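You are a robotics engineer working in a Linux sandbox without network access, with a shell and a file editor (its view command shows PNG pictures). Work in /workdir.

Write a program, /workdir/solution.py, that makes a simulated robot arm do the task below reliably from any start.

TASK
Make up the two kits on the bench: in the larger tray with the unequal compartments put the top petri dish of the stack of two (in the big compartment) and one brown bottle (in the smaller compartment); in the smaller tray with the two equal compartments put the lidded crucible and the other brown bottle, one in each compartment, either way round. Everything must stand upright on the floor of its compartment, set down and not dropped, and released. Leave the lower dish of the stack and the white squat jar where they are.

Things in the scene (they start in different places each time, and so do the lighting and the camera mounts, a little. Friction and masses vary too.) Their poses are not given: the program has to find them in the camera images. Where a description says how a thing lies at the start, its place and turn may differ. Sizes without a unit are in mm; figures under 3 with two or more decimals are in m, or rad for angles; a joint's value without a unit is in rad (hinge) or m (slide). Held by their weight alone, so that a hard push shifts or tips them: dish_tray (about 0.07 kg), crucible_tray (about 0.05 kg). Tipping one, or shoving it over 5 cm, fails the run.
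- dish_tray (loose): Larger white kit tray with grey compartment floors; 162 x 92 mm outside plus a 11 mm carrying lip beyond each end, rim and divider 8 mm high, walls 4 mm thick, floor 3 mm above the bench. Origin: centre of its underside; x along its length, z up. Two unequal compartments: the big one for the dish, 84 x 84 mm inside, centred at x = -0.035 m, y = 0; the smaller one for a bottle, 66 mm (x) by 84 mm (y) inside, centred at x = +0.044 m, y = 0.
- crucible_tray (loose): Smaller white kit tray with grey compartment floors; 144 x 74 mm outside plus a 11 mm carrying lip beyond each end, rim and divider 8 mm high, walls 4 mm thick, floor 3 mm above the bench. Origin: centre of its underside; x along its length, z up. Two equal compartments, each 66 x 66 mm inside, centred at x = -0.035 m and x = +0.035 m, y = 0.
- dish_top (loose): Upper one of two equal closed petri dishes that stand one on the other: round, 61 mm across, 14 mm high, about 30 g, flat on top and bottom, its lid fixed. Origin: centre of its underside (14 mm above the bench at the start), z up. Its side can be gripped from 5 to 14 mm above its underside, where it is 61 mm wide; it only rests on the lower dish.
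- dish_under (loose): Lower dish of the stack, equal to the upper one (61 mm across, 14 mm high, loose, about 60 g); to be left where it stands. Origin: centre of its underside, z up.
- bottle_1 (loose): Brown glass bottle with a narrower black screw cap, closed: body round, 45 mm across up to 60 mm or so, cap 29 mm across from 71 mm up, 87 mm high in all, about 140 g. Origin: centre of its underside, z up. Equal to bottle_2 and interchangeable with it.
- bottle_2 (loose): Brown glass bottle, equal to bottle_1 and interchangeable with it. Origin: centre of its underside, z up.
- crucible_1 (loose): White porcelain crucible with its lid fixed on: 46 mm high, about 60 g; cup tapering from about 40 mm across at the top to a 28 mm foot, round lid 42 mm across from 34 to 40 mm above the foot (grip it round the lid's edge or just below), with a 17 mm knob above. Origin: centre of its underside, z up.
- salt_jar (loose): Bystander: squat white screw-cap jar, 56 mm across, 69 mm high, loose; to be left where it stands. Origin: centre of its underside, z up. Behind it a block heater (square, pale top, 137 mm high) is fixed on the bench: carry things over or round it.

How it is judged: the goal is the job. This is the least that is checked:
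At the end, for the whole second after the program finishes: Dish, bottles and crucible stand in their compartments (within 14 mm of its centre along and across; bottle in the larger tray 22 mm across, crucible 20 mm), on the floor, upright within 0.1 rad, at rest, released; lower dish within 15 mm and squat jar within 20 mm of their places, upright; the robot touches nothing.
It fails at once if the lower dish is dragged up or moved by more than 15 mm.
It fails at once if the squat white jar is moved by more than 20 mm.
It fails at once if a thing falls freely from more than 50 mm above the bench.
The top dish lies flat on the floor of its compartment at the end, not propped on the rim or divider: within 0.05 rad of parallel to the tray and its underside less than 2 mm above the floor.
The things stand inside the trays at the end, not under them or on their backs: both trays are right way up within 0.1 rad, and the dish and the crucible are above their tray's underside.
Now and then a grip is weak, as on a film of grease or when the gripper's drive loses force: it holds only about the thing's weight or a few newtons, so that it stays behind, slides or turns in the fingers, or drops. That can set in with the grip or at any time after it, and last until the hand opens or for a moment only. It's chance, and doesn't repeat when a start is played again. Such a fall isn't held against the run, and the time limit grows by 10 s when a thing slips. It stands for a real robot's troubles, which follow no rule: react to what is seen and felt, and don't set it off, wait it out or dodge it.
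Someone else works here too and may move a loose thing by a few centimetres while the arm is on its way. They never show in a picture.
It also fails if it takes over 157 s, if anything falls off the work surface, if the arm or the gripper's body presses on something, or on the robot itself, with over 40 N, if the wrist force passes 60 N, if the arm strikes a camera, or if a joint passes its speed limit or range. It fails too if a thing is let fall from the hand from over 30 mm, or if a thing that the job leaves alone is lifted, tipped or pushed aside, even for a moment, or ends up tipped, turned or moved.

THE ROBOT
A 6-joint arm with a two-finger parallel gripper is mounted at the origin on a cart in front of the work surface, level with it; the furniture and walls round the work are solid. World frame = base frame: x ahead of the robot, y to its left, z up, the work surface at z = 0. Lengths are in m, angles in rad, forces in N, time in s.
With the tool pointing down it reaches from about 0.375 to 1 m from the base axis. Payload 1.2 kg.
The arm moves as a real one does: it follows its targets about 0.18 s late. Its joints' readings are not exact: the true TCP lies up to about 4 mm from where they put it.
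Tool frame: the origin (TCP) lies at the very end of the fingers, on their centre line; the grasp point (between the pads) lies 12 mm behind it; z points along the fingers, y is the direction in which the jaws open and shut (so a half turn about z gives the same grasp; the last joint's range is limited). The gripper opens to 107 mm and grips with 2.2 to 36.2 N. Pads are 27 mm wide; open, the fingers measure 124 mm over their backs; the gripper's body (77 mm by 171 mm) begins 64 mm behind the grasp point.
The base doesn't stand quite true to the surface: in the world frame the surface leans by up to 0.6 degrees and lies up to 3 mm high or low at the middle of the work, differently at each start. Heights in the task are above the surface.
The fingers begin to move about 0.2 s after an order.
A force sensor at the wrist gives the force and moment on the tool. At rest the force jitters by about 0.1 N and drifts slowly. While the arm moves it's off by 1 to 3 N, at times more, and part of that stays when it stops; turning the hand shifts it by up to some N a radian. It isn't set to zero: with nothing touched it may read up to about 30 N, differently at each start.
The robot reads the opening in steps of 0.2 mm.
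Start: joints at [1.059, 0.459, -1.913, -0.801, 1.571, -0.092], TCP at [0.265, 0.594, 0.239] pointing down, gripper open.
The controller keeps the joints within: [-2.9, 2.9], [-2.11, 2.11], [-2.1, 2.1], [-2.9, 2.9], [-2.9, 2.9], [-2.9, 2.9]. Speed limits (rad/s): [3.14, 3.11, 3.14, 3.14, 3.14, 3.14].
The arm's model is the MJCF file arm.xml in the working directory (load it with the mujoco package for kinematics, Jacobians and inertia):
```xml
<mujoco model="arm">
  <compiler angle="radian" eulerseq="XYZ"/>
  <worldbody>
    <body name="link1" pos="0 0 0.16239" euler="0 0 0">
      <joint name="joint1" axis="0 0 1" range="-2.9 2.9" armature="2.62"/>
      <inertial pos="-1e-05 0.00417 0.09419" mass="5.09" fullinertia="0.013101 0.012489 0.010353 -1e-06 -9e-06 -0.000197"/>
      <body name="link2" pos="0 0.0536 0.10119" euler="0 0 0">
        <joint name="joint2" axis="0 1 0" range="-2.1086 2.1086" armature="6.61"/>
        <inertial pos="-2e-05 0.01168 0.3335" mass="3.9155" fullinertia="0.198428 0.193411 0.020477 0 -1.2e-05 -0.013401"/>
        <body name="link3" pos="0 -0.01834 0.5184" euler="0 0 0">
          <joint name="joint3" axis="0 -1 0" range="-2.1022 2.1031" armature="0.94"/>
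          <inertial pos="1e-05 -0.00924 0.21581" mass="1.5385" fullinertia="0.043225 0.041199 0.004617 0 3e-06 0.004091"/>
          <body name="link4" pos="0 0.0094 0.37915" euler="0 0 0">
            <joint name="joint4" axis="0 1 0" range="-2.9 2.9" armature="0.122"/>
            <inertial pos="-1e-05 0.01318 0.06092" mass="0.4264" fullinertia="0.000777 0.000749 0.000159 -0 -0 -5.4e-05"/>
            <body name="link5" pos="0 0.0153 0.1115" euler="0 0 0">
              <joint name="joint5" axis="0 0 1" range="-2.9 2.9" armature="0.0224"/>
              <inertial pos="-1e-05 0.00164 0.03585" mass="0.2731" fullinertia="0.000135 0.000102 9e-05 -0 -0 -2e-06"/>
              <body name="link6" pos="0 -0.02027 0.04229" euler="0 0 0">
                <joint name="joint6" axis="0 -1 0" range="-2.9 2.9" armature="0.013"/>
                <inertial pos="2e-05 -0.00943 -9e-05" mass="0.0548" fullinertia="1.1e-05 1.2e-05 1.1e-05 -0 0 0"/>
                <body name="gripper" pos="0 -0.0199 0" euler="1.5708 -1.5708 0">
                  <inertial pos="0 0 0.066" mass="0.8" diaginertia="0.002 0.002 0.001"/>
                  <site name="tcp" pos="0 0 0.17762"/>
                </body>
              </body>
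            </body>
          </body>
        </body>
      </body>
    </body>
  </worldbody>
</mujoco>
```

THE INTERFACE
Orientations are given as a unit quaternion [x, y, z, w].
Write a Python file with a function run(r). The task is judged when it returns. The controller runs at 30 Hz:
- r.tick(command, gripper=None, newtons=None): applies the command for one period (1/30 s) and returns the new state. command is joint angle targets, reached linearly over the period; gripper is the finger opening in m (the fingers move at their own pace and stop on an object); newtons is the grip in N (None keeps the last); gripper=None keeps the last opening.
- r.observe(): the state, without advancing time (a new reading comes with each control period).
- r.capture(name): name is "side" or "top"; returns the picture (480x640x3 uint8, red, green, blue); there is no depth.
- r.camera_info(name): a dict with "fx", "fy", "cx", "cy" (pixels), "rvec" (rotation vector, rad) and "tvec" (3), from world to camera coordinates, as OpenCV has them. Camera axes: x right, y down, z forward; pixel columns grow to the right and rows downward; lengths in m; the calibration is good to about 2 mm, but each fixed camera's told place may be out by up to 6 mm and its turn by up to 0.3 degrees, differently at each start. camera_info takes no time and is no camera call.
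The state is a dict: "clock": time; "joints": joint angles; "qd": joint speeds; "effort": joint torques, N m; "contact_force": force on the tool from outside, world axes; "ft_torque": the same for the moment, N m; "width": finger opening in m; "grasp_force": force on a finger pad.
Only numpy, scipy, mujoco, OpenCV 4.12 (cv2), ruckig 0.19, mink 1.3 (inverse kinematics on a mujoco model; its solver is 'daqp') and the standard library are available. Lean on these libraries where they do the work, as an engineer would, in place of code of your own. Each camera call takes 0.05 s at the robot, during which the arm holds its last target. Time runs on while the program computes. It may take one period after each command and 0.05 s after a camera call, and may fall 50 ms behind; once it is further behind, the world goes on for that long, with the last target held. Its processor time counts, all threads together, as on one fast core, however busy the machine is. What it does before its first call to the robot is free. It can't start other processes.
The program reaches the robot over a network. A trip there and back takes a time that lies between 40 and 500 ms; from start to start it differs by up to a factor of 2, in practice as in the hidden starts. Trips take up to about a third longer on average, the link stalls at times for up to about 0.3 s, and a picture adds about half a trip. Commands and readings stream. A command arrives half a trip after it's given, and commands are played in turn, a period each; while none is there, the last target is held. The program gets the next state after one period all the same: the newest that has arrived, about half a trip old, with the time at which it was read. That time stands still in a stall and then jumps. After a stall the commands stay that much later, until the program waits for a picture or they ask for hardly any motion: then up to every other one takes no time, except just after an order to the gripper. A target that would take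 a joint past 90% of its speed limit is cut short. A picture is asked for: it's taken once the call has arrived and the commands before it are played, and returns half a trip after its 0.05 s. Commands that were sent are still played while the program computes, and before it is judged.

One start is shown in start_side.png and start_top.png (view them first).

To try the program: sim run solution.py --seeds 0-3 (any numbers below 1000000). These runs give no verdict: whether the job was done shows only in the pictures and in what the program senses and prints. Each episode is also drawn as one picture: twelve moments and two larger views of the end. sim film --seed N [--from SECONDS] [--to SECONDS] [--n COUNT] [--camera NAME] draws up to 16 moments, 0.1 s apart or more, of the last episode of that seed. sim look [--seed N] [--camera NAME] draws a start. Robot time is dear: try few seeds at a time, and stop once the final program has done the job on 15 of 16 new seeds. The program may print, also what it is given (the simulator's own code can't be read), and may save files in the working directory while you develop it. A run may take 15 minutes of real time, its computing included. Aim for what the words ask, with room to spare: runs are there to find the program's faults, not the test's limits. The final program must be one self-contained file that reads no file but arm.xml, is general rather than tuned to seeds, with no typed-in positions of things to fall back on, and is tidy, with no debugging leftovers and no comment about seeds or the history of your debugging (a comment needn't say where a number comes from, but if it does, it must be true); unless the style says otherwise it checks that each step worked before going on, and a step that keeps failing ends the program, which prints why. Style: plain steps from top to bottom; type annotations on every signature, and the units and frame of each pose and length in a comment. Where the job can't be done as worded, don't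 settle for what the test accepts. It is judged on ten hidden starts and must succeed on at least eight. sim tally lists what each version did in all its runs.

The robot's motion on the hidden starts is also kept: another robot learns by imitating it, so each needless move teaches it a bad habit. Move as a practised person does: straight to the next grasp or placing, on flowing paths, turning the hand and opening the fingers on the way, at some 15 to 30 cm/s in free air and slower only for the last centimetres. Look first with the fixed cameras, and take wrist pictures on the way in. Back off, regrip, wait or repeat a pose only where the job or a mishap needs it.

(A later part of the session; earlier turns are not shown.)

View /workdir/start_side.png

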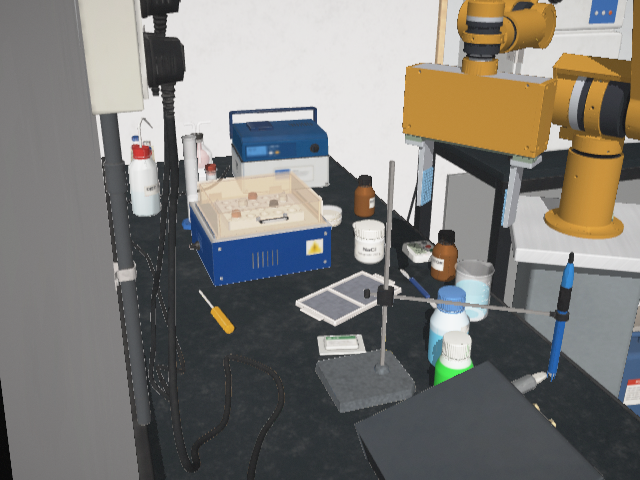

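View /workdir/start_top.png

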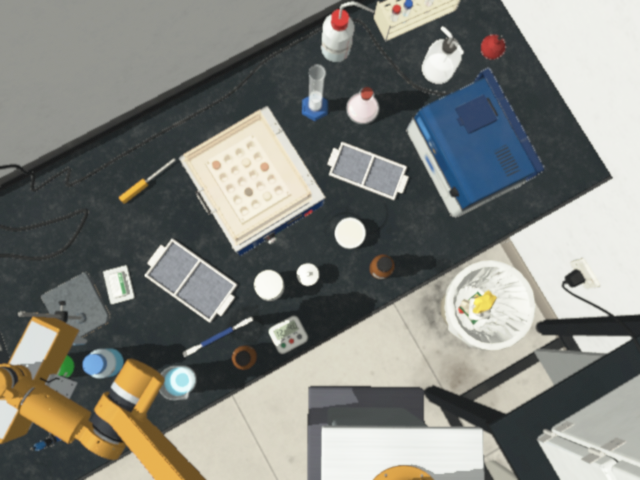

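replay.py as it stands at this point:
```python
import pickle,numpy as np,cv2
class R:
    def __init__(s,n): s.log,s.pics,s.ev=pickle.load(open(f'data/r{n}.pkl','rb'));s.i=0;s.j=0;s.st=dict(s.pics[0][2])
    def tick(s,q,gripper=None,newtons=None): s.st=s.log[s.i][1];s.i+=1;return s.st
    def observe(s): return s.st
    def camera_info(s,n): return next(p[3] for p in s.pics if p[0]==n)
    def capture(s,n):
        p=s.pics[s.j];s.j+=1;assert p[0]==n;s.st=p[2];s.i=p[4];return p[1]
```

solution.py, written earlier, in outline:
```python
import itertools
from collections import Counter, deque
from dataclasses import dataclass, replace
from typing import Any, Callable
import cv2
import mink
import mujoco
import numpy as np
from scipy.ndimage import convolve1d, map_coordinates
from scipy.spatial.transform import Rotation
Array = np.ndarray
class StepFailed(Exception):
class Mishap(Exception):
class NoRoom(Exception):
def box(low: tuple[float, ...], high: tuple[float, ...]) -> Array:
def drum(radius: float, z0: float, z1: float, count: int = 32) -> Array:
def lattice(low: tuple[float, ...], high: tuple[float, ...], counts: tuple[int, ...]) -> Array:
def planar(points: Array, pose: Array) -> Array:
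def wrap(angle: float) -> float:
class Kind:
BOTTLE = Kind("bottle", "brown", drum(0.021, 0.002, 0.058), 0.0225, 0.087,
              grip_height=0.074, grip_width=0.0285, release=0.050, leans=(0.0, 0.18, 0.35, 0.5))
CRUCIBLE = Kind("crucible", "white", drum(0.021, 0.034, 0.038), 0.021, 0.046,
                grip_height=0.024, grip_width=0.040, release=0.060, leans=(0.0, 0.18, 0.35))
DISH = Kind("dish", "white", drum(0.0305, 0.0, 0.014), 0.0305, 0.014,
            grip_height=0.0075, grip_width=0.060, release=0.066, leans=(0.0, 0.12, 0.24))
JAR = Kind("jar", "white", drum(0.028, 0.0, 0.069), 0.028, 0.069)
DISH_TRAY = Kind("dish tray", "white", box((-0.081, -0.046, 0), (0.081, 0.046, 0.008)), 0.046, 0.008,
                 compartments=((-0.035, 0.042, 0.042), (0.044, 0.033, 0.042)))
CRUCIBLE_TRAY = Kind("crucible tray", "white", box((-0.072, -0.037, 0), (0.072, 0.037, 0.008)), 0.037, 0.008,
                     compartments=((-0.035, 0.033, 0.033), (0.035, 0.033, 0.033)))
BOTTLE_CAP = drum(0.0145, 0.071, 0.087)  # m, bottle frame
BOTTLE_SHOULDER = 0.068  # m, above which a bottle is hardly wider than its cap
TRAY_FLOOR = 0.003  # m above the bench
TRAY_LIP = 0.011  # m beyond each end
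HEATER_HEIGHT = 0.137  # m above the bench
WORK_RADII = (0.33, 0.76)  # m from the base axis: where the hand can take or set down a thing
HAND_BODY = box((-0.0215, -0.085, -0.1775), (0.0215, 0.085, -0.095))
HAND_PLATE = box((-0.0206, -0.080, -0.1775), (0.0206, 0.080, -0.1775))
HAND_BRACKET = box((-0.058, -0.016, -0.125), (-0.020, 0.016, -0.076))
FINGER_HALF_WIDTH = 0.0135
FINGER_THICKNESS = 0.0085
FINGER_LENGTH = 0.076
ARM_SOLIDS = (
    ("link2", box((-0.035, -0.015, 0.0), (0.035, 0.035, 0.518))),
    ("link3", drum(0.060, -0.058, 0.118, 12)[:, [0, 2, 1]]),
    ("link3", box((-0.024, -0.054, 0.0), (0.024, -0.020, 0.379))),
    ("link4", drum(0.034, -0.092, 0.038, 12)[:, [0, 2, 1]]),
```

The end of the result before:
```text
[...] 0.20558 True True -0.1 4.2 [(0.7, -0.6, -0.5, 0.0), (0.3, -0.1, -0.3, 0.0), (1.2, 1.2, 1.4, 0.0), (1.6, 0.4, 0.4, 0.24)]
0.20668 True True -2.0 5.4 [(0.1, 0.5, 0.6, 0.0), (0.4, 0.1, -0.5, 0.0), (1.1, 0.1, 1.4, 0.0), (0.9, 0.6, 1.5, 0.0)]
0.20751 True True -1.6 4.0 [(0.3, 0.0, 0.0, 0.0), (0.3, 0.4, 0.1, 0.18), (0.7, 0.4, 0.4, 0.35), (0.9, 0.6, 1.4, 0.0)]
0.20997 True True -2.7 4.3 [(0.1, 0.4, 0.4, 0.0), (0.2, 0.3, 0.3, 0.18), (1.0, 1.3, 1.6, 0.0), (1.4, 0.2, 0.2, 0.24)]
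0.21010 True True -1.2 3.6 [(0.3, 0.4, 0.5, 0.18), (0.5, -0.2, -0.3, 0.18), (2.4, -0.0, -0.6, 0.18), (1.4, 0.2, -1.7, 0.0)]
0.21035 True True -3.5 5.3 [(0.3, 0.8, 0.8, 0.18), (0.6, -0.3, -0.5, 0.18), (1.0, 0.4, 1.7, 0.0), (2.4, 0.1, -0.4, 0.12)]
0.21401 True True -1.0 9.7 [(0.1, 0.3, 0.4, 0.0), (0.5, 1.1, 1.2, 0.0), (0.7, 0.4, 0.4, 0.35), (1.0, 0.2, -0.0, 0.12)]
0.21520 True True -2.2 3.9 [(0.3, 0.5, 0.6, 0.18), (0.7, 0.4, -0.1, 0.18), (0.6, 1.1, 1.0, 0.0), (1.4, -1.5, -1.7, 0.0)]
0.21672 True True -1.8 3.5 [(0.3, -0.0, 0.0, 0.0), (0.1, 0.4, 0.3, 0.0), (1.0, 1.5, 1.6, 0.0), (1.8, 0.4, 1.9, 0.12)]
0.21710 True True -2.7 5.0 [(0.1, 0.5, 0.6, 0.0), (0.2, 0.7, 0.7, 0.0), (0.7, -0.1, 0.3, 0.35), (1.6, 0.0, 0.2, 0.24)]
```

```bash
cd /workdir; cat > t14.py <<'E'
from replay import *
import solution as S
np.set_printoptions(precision=2,suppress=True,linewidth=200)
for n in('0.20431','0.18039'):
  for k in(0,.006,.012,.018,.024):
    r=R(n);w=S.Worker(r);sc=w.scene;sc.put(sc.dish,sc.dish.pose+k*np.array([.836,.549,0]),True);sc.jar.pose=sc.jar.pose if n!='0.18039' else sc.jar.pose
    for th,sl in S.assign_slots(sc).items():
        if th is not sc.dish: sc.put(th,np.append(sl.centre()[:2],0),False)
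    print(n,k,S.choose_grasp(sc,w.model,th,sl,.4))
E
python t14.py;  sim run dev.py --seeds 12,15,18,19,20,21,22,23 | grep -v "view.*'on'" | grep -v drawn
```

```text
0.20431 0 Grasp(pick_heading=np.float64(1.1187748877828982), place_heading=np.float64(2.0689097078518808), lean=0.24, opening=0.08399999999999999, cost=8.327063883140752)
0.20431 0.006 Grasp(pick_heading=np.float64(-2.2987996659525325), place_heading=np.float64(-1.3510902921481192), lean=0.0, opening=0.08399999999999999, cost=9.072103615902778)
0.20431 0.012 Grasp(pick_heading=np.float64(-2.296425747686504), place_heading=np.float64(-1.3510902921481192), lean=-0.12, opening=0.08399999999999999, cost=10.550204481289958)
0.20431 0.018 Grasp(pick_heading=np.float64(-2.2941017585532335), place_heading=np.float64(3.398909707851881), lean=-0.24, opening=0.08399999999999999, cost=13.01384528998334)
0.20431 0.024 None
0.18039 0 Grasp(pick_heading=np.float64(3.2129380609983476), place_heading=np.float64(3.014992574788573), lean=-0.24, opening=0.104, cost=3.106353418883249)
0.18039 0.006 Grasp(pick_heading=np.float64(3.2132546388556973), place_heading=np.float64(3.014992574788573), lean=-0.24, opening=0.104, cost=3.106606681169129)
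0.18039 0.012 Grasp(pick_heading=np.float64(3.21356417262842), place_heading=np.float64(3.014992574788573), lean=-0.24, opening=0.104, cost=4.106854308187306)
0.18039 0.018 Grasp(pick_heading=np.float64(3.2138668947762064), place_heading=np.float64(3.014992574788573), lean=-0.24, opening=0.104, cost=4.107096485905536)
0.18039 0.024 Grasp(pick_heading=np.float64(3.214163027644041), place_heading=np.float64(3.014992574788573), lean=-0.24, opening=0.104, cost=8.107333392199802)
seed 12: ran (35.44 s, 0.39 s of it while the program computed)
  peaks (forces smoothed over 0.04 s; joint_speed as a share of its limit): {'wrist_N': 11.59, 'joint_speed': 0.52}
  printed:
      6.8 picked bottle [0.4367 0.1647 0.0769 0.3614 0.18  ] w 0.0285 cost 0.2 open 0.104
     10.6   down dz mm 1.3 peak z 0.123 [0.5242 0.4775 0.0786 0.3594 0.18  ]
     15.6 picked bottle [0.5252 0.0369 0.0796 0.4503 0.18  ] w 0.0285 cost 0.3 open 0.104
     18.7   down dz mm 1.4 peak z 0.114 [0.684  0.1158 0.0824 0.3573 0.18  ]
     19.2   view crucible None
     22.3 picked crucible [ 0.5609 -0.0449  0.0302  2.2     0.    ] w 0.0402 cost 1.3 open 0.104
     25.5   down dz mm 1.6 peak z 0.064 [0.6342 0.0691 0.032  1.0591 0.    ]
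     30.1 picked dish [ 0.4505  0.2774  0.0248  3.2117 -0.24  ] w 0.0601 cost 2.8 open 0.104
     32.2   down dz mm 1.2 peak z 0.046 [ 0.4678  0.4228  0.0124  3.0145 -0.24  ]
     34.1 DONE
     34.1 plane [ 1.0481 -8.5175  5.2319] final [('bottle', [-0.2, -0.1]), ('bottle', [0.9, -0.2]), ('crucible', [0.8, 0.0]), ('dish', [0.6, 1.8])]
    weak []
    log 0.18039
seed 15: ran (37.41 s, 0.59 s of it while the program computed)
  peaks (forces smoothed over 0.04 s; joint_speed as a share of its limit): {'wrist_N': 9.48, 'joint_speed': 0.5}
  printed:
      6.6 picked bottle [0.3877 0.4076 0.0741 0.8104 0.18  ] w 0.0285 cost 0.2 open 0.104
      6.6   view crucible tray None
      9.4   down dz mm -1.1 peak z 0.112 [0.5456 0.4898 0.0798 0.7329 0.18  ]
     14.7 picked bottle [ 0.4592 -0.0027  0.0739  0.7542  0.18  ] w 0.0285 cost 0.6 open 0.104
     18.1   down dz mm 2.3 peak z 0.115 [0.684  0.0752 0.0766 1.2493 0.18  ]
     22.1 picked crucible [0.4781 0.1783 0.0242 1.116  0.18  ] w 0.0403 cost 2.3 open 0.104
     25.8   down dz mm 0.9 peak z 0.08 [0.5007 0.4368 0.0292 2.4262 0.18  ]
     30.9 picked dish [0.5238 0.0838 0.0211 1.8687 0.12  ] w 0.0601 cost 1.4 open 0.104
     33.7   down dz mm 0.1 peak z 0.042 [0.6232 0.0254 0.01   1.5602 0.12  ]
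     36.0 DONE
     36.0 plane [ 1.4666  6.932  -1.7946] final [('bottle', [-0.7, 0.4]), ('bottle', [0.1, -0.6]), ('crucible', [0.1, 0.9]), ('dish', [-1.1, 0.3])]
    weak []
    log 0.21010
seed 18: ran (36.63 s, 0.62 s of it while the program computed)
  peaks (forces smoothed over 0.04 s; joint_speed as a share of its limit): {'wrist_N': 8.97, 'joint_speed': 0.5}; upsets: ['dish_tray was moved 35 mm at 3.8 s']
  printed:
      6.8 the dish tray has moved by 35 mm
      6.8 picked bottle [0.4159 0.3259 0.076  0.6661 0.18  ] w 0.0285 cost 0.2 open 0.104
      6.8   view dish tray (0.12, 'DETOUR 0.03')
      8.7 the hand has no room for the bottle
     10.7   down dz mm -1.3 peak z 0.115 [0.5452 0.5203 0.0826 0.777  0.18  ]
     15.6 picked bottle [0.5615 0.1068 0.0789 1.5179 0.18  ] w 0.0285 cost 0.7 open 0.104
     15.6   view crucible tray (0.12, 'DETOUR 0.03')
     18.8   down dz mm -0.5 peak z 0.116 [0.6545 0.0798 0.0834 1.4502 0.18  ]
     19.3   view crucible None
     22.0 picked crucible [0.4593 0.0708 0.0287 1.4829 0.    ] w 0.0402 cost 0.7 open 0.104
     25.1   down dz mm 0.2 peak z 0.065 [0.6196 0.0187 0.0334 1.7405 0.    ]
     29.3 picked dish [0.3874 0.161  0.0257 2.1029 0.12  ] w 0.0599 cost 1.3 open 0.104
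     33.1   down dz mm 0.4 peak z 0.088 [0.4851 0.4704 0.0163 1.5292 0.12  ]
     35.2 DONE
     35.2 plane [9.6879 1.2251 0.2008] final [('bottle', [-1.4, -0.7]), ('bottle', [0.3, 0.2]), ('crucible', [0.2, 2.0]), ('dish', [-0.9, 0.8])]
    weak [(21.9, 1.8)]
    log 0.21752
seed 19: ran (46.55 s, 0.52 s of it while the program computed)
  peaks (forces smoothed over 0.04 s; joint_speed as a share of its limit): {'wrist_N': 9.1, 'joint_speed': 0.52}
  printed:
      6.6 picked bottle [0.445  0.2917 0.076  0.5812 0.    ] w 0.0285 cost 0.3 open 0.104
      9.3   down dz mm -1.6 peak z 0.115 [0.495  0.4582 0.0823 0.5575 0.    ]
     14.4 picked bottle [ 0.5015 -0.0683  0.0768  0.4349  0.    ] w 0.0285 cost 0.1 open 0.104
     17.8   down dz mm 0.6 peak z 0.115 [0.6297 0.0889 0.0811 0.3298 0.    ]
     22.2 picked crucible [0.2958 0.3239 0.027  0.26   0.35  ] w 0.0394 cost 2.5 open 0.064
     26.5   down dz mm -0.0 peak z 0.063 [0.5945 0.0287 0.031  0.4285 0.35  ]
     27.0   view dish None
     29.1 picked dish [ 0.5204  0.0927  0.0249 -0.0138  0.    ] w 0.0599 cost 0.9 open 0.104
     29.6 the dish slipped
     33.6 picked dish [0.52   0.0848 0.0248 0.1616 0.    ] w 0.0599 cost 0.8 open 0.104
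     34.2 the dish slipped
     39.4 picked dish [0.5199 0.0851 0.0248 0.3522 0.    ] w 0.0599 cost 0.9 open 0.104
     43.3   down dz mm -0.1 peak z 0.091 [ 0.4346  0.408   0.0154 -0.0069  0.    ]
     45.1 DONE
     45.1 plane [ 8.088   5.8547 -1.351 ] final [('bottle', [-0.4, 0.1]), ('bottle', [0.2, -0.2]), ('crucible', [0.8, 0.2]), ('dish', [-0.0, 1.5])]
    weak [(29.3, 5.0), (33.8, 6.7), (34.1, 1.0)]
    log 0.20927
seed 20: ran (33.02 s, 0.38 s of it while the program computed)
  peaks (forces smoothed over 0.04 s; joint_speed as a share of its limit): {'wrist_N': 8.27, 'joint_speed': 0.52}; upsets: ['dish_tray was moved 26 mm at 2.8 s']
  printed:
      6.3 the dish tray has moved by 27 mm
      6.4 picked bottle [0.4512 0.2662 0.0762 0.5305 0.    ] w 0.0285 cost 0.0 open 0.104
      9.7   down dz mm -0.4 peak z 0.112 [0.4468 0.4681 0.079  0.6187 0.    ]
     13.9 picked bottle [0.4287 0.1355 0.0782 0.4959 0.18  ] w 0.0285 cost 0.3 open 0.104
     17.1   down dz mm 2.4 peak z 0.113 [0.6821 0.1208 0.0813 0.3663 0.18  ]
     17.6   view crucible None
     20.5 picked crucible [ 0.573  -0.021   0.0293  1.8634  0.    ] w 0.04 cost 0.9 open 0.104
     23.2   down dz mm 1.2 peak z 0.064 [0.6669 0.0558 0.0316 1.5999 0.    ]
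     23.8   view dish None
     25.9 picked dish [0.5328 0.083  0.0262 1.2945 0.    ] w 0.0601 cost 0.8 open 0.104
     29.8   down dz mm 0.2 peak z 0.082 [0.4054 0.4012 0.0125 0.399  0.    ]
     31.6 DONE
     31.6 plane [-0.545  -8.281   5.7095] final [('bottle', [1.4, 1.4]), ('bottle', [-1.3, -0.5]), ('crucible', [1.4, 0.6]), ('dish', [0.8, 1.9])]
    weak [(13.9, 0.6)]
    log 0.18741
seed 21: ran (35.23 s, 0.58 s of it while the program computed)
  peaks (forces smoothed over 0.04 s; joint_speed as a share of its limit): {'wrist_N': 10.05, 'joint_speed': 0.51}
  printed:
      6.7 picked bottle [0.3988 0.2821 0.0765 0.2338 0.    ] w 0.0287 cost 0.3 open 0.104
      9.6 the floor was not felt under the bottle; a picture will show whether it stands
      9.6   down dz mm -2.0 peak z 0.113 [0.493  0.4351 0.0807 0.341  0.    ]
     14.4 picked bottle [0.4595 0.0532 0.0794 0.3056 0.    ] w 0.0285 cost 0.0 open 0.104
     17.0   down dz mm -0.3 peak z 0.114 [0.6485 0.0847 0.0816 0.3193 0.    ]
     17.5   view crucible None
     20.1 picked crucible [ 0.5027 -0.0567  0.0296  0.2676  0.18  ] w 0.0399 cost 0.6 open 0.104
     24.4   down dz mm 0.8 peak z 0.074 [0.4407 0.3888 0.0307 0.152  0.18  ]
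     28.3 picked dish [0.4365 0.1684 0.0264 0.1782 0.    ] w 0.0601 cost 0.4 open 0.104
     31.7   down dz mm -0.2 peak z 0.048 [0.5895 0.0335 0.0152 0.0558 0.    ]
     33.8 DONE
     33.8 plane [-3.8483 -4.2243  7.3208] final [('bottle', [0.1, -0.1]), ('bottle', [0.6, 0.1]), ('crucible', [1.0, 1.1]), ('dish', [0.6, 0.1])]
    weak []
    log 0.17790
seed 22: ran (41.19 s, 0.99 s of it while the program computed)
  peaks (forces smoothed over 0.04 s; joint_speed as a share of its limit): {'wrist_N': 9.57, 'joint_speed': 0.52}
  printed:
      7.0 picked bottle [ 0.4463  0.101   0.0732 -0.1602  0.    ] w 0.0287 cost 0.3 open 0.104
     11.8 the floor was not felt under the bottle; a picture will show whether it stands
     11.8   down dz mm -2.0 peak z 0.11 [ 0.4669  0.4815  0.0781 -0.1494  0.    ]
     16.7 picked bottle [ 0.511   0.0117  0.0753 -0.1672  0.    ] w 0.0285 cost 0.1 open 0.104
     17.4 the bottle slipped
     21.2 picked bottle [ 0.5114  0.0124  0.0756 -0.3558  0.    ] w 0.0285 cost 0.1 open 0.104
     24.5   down dz mm 0.4 peak z 0.11 [ 0.6682  0.1139  0.0779 -0.4025  0.    ]
     25.0   view crucible (0.24, 'DETOUR 0.03')
     28.1 picked crucible [ 0.4801  0.2019  0.0258 -2.2619  0.    ] w 0.0402 cost 1.6 open 0.104
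     31.2   down dz mm 2.8 peak z 0.06 [ 0.6464  0.0479  0.0279 -1.6357  0.    ]
     31.8   view dish None
     33.8 picked dish [ 0.5561  0.0996  0.023  -1.5328  0.    ] w 0.0601 cost 0.7 open 0.104
     37.8   down dz mm -0.5 peak z 0.081 [ 0.4315  0.4121  0.0122 -1.5195  0.    ]
     39.7 DONE
     39.7 plane [-6.0397 -1.3209  4.9996] final [('bottle', [0.9, 0.3]), ('bottle', [0.4, -0.5]), ('crucible', [-1.0, -1.4]), ('dish', [1.0, 0.3])]
    weak [(28.0, 1.6), (28.5, 4.8)]
    log 0.19384
seed 23: ran (36.06 s, 0.29 s of it while the program computed)
  peaks (forces smoothed over 0.04 s; joint_speed as a share of its limit): {'wrist_N': 10.33, 'joint_speed': 0.5}; upsets: ['dish_tray was moved 27 mm at 5.3 s']
  printed:
      6.5 picked bottle [0.4083 0.14   0.077  0.33   0.18  ] w 0.0285 cost 0.2 open 0.104
      6.5   view crucible tray (0.12, 'DETOUR 0.00')
     10.4   down dz mm 2.8 peak z 0.113 [0.5256 0.4742 0.0803 0.355  0.18  ]
     15.6 picked bottle [ 0.4636 -0.0153  0.0799  0.3465  0.    ] w 0.0285 cost 0.0 open 0.104
     19.0   down dz mm 0.5 peak z 0.115 [0.671  0.1091 0.0832 0.3509 0.    ]
     23.5 picked crucible [0.4201 0.3073 0.0285 0.0615 0.35  ] w 0.0402 cost 1.9 open 0.104
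     25.6   down dz mm 0.6 peak z 0.064 [ 0.4759  0.4258  0.031  -0.0315  0.35  ]
     30.0 picked dish [ 0.4727  0.0711  0.0273 -0.0406  0.12  ] w 0.0601 cost 0.8 open 0.104
     32.9   down dz mm 0.7 peak z 0.049 [ 0.6142  0.057   0.0166 -0.0982  0.12  ]
     34.7 DONE
     34.7 plane [ 2.0624 -4.813   5.1299] final [('bottle', [2.2, -0.8]), ('bottle', [-0.2, -0.8]), ('crucible', [0.9, 1.8]), ('dish', [0.5, 1.2])]
    weak [(8.5, 9.4)]
    log 0.16359
8 run
```

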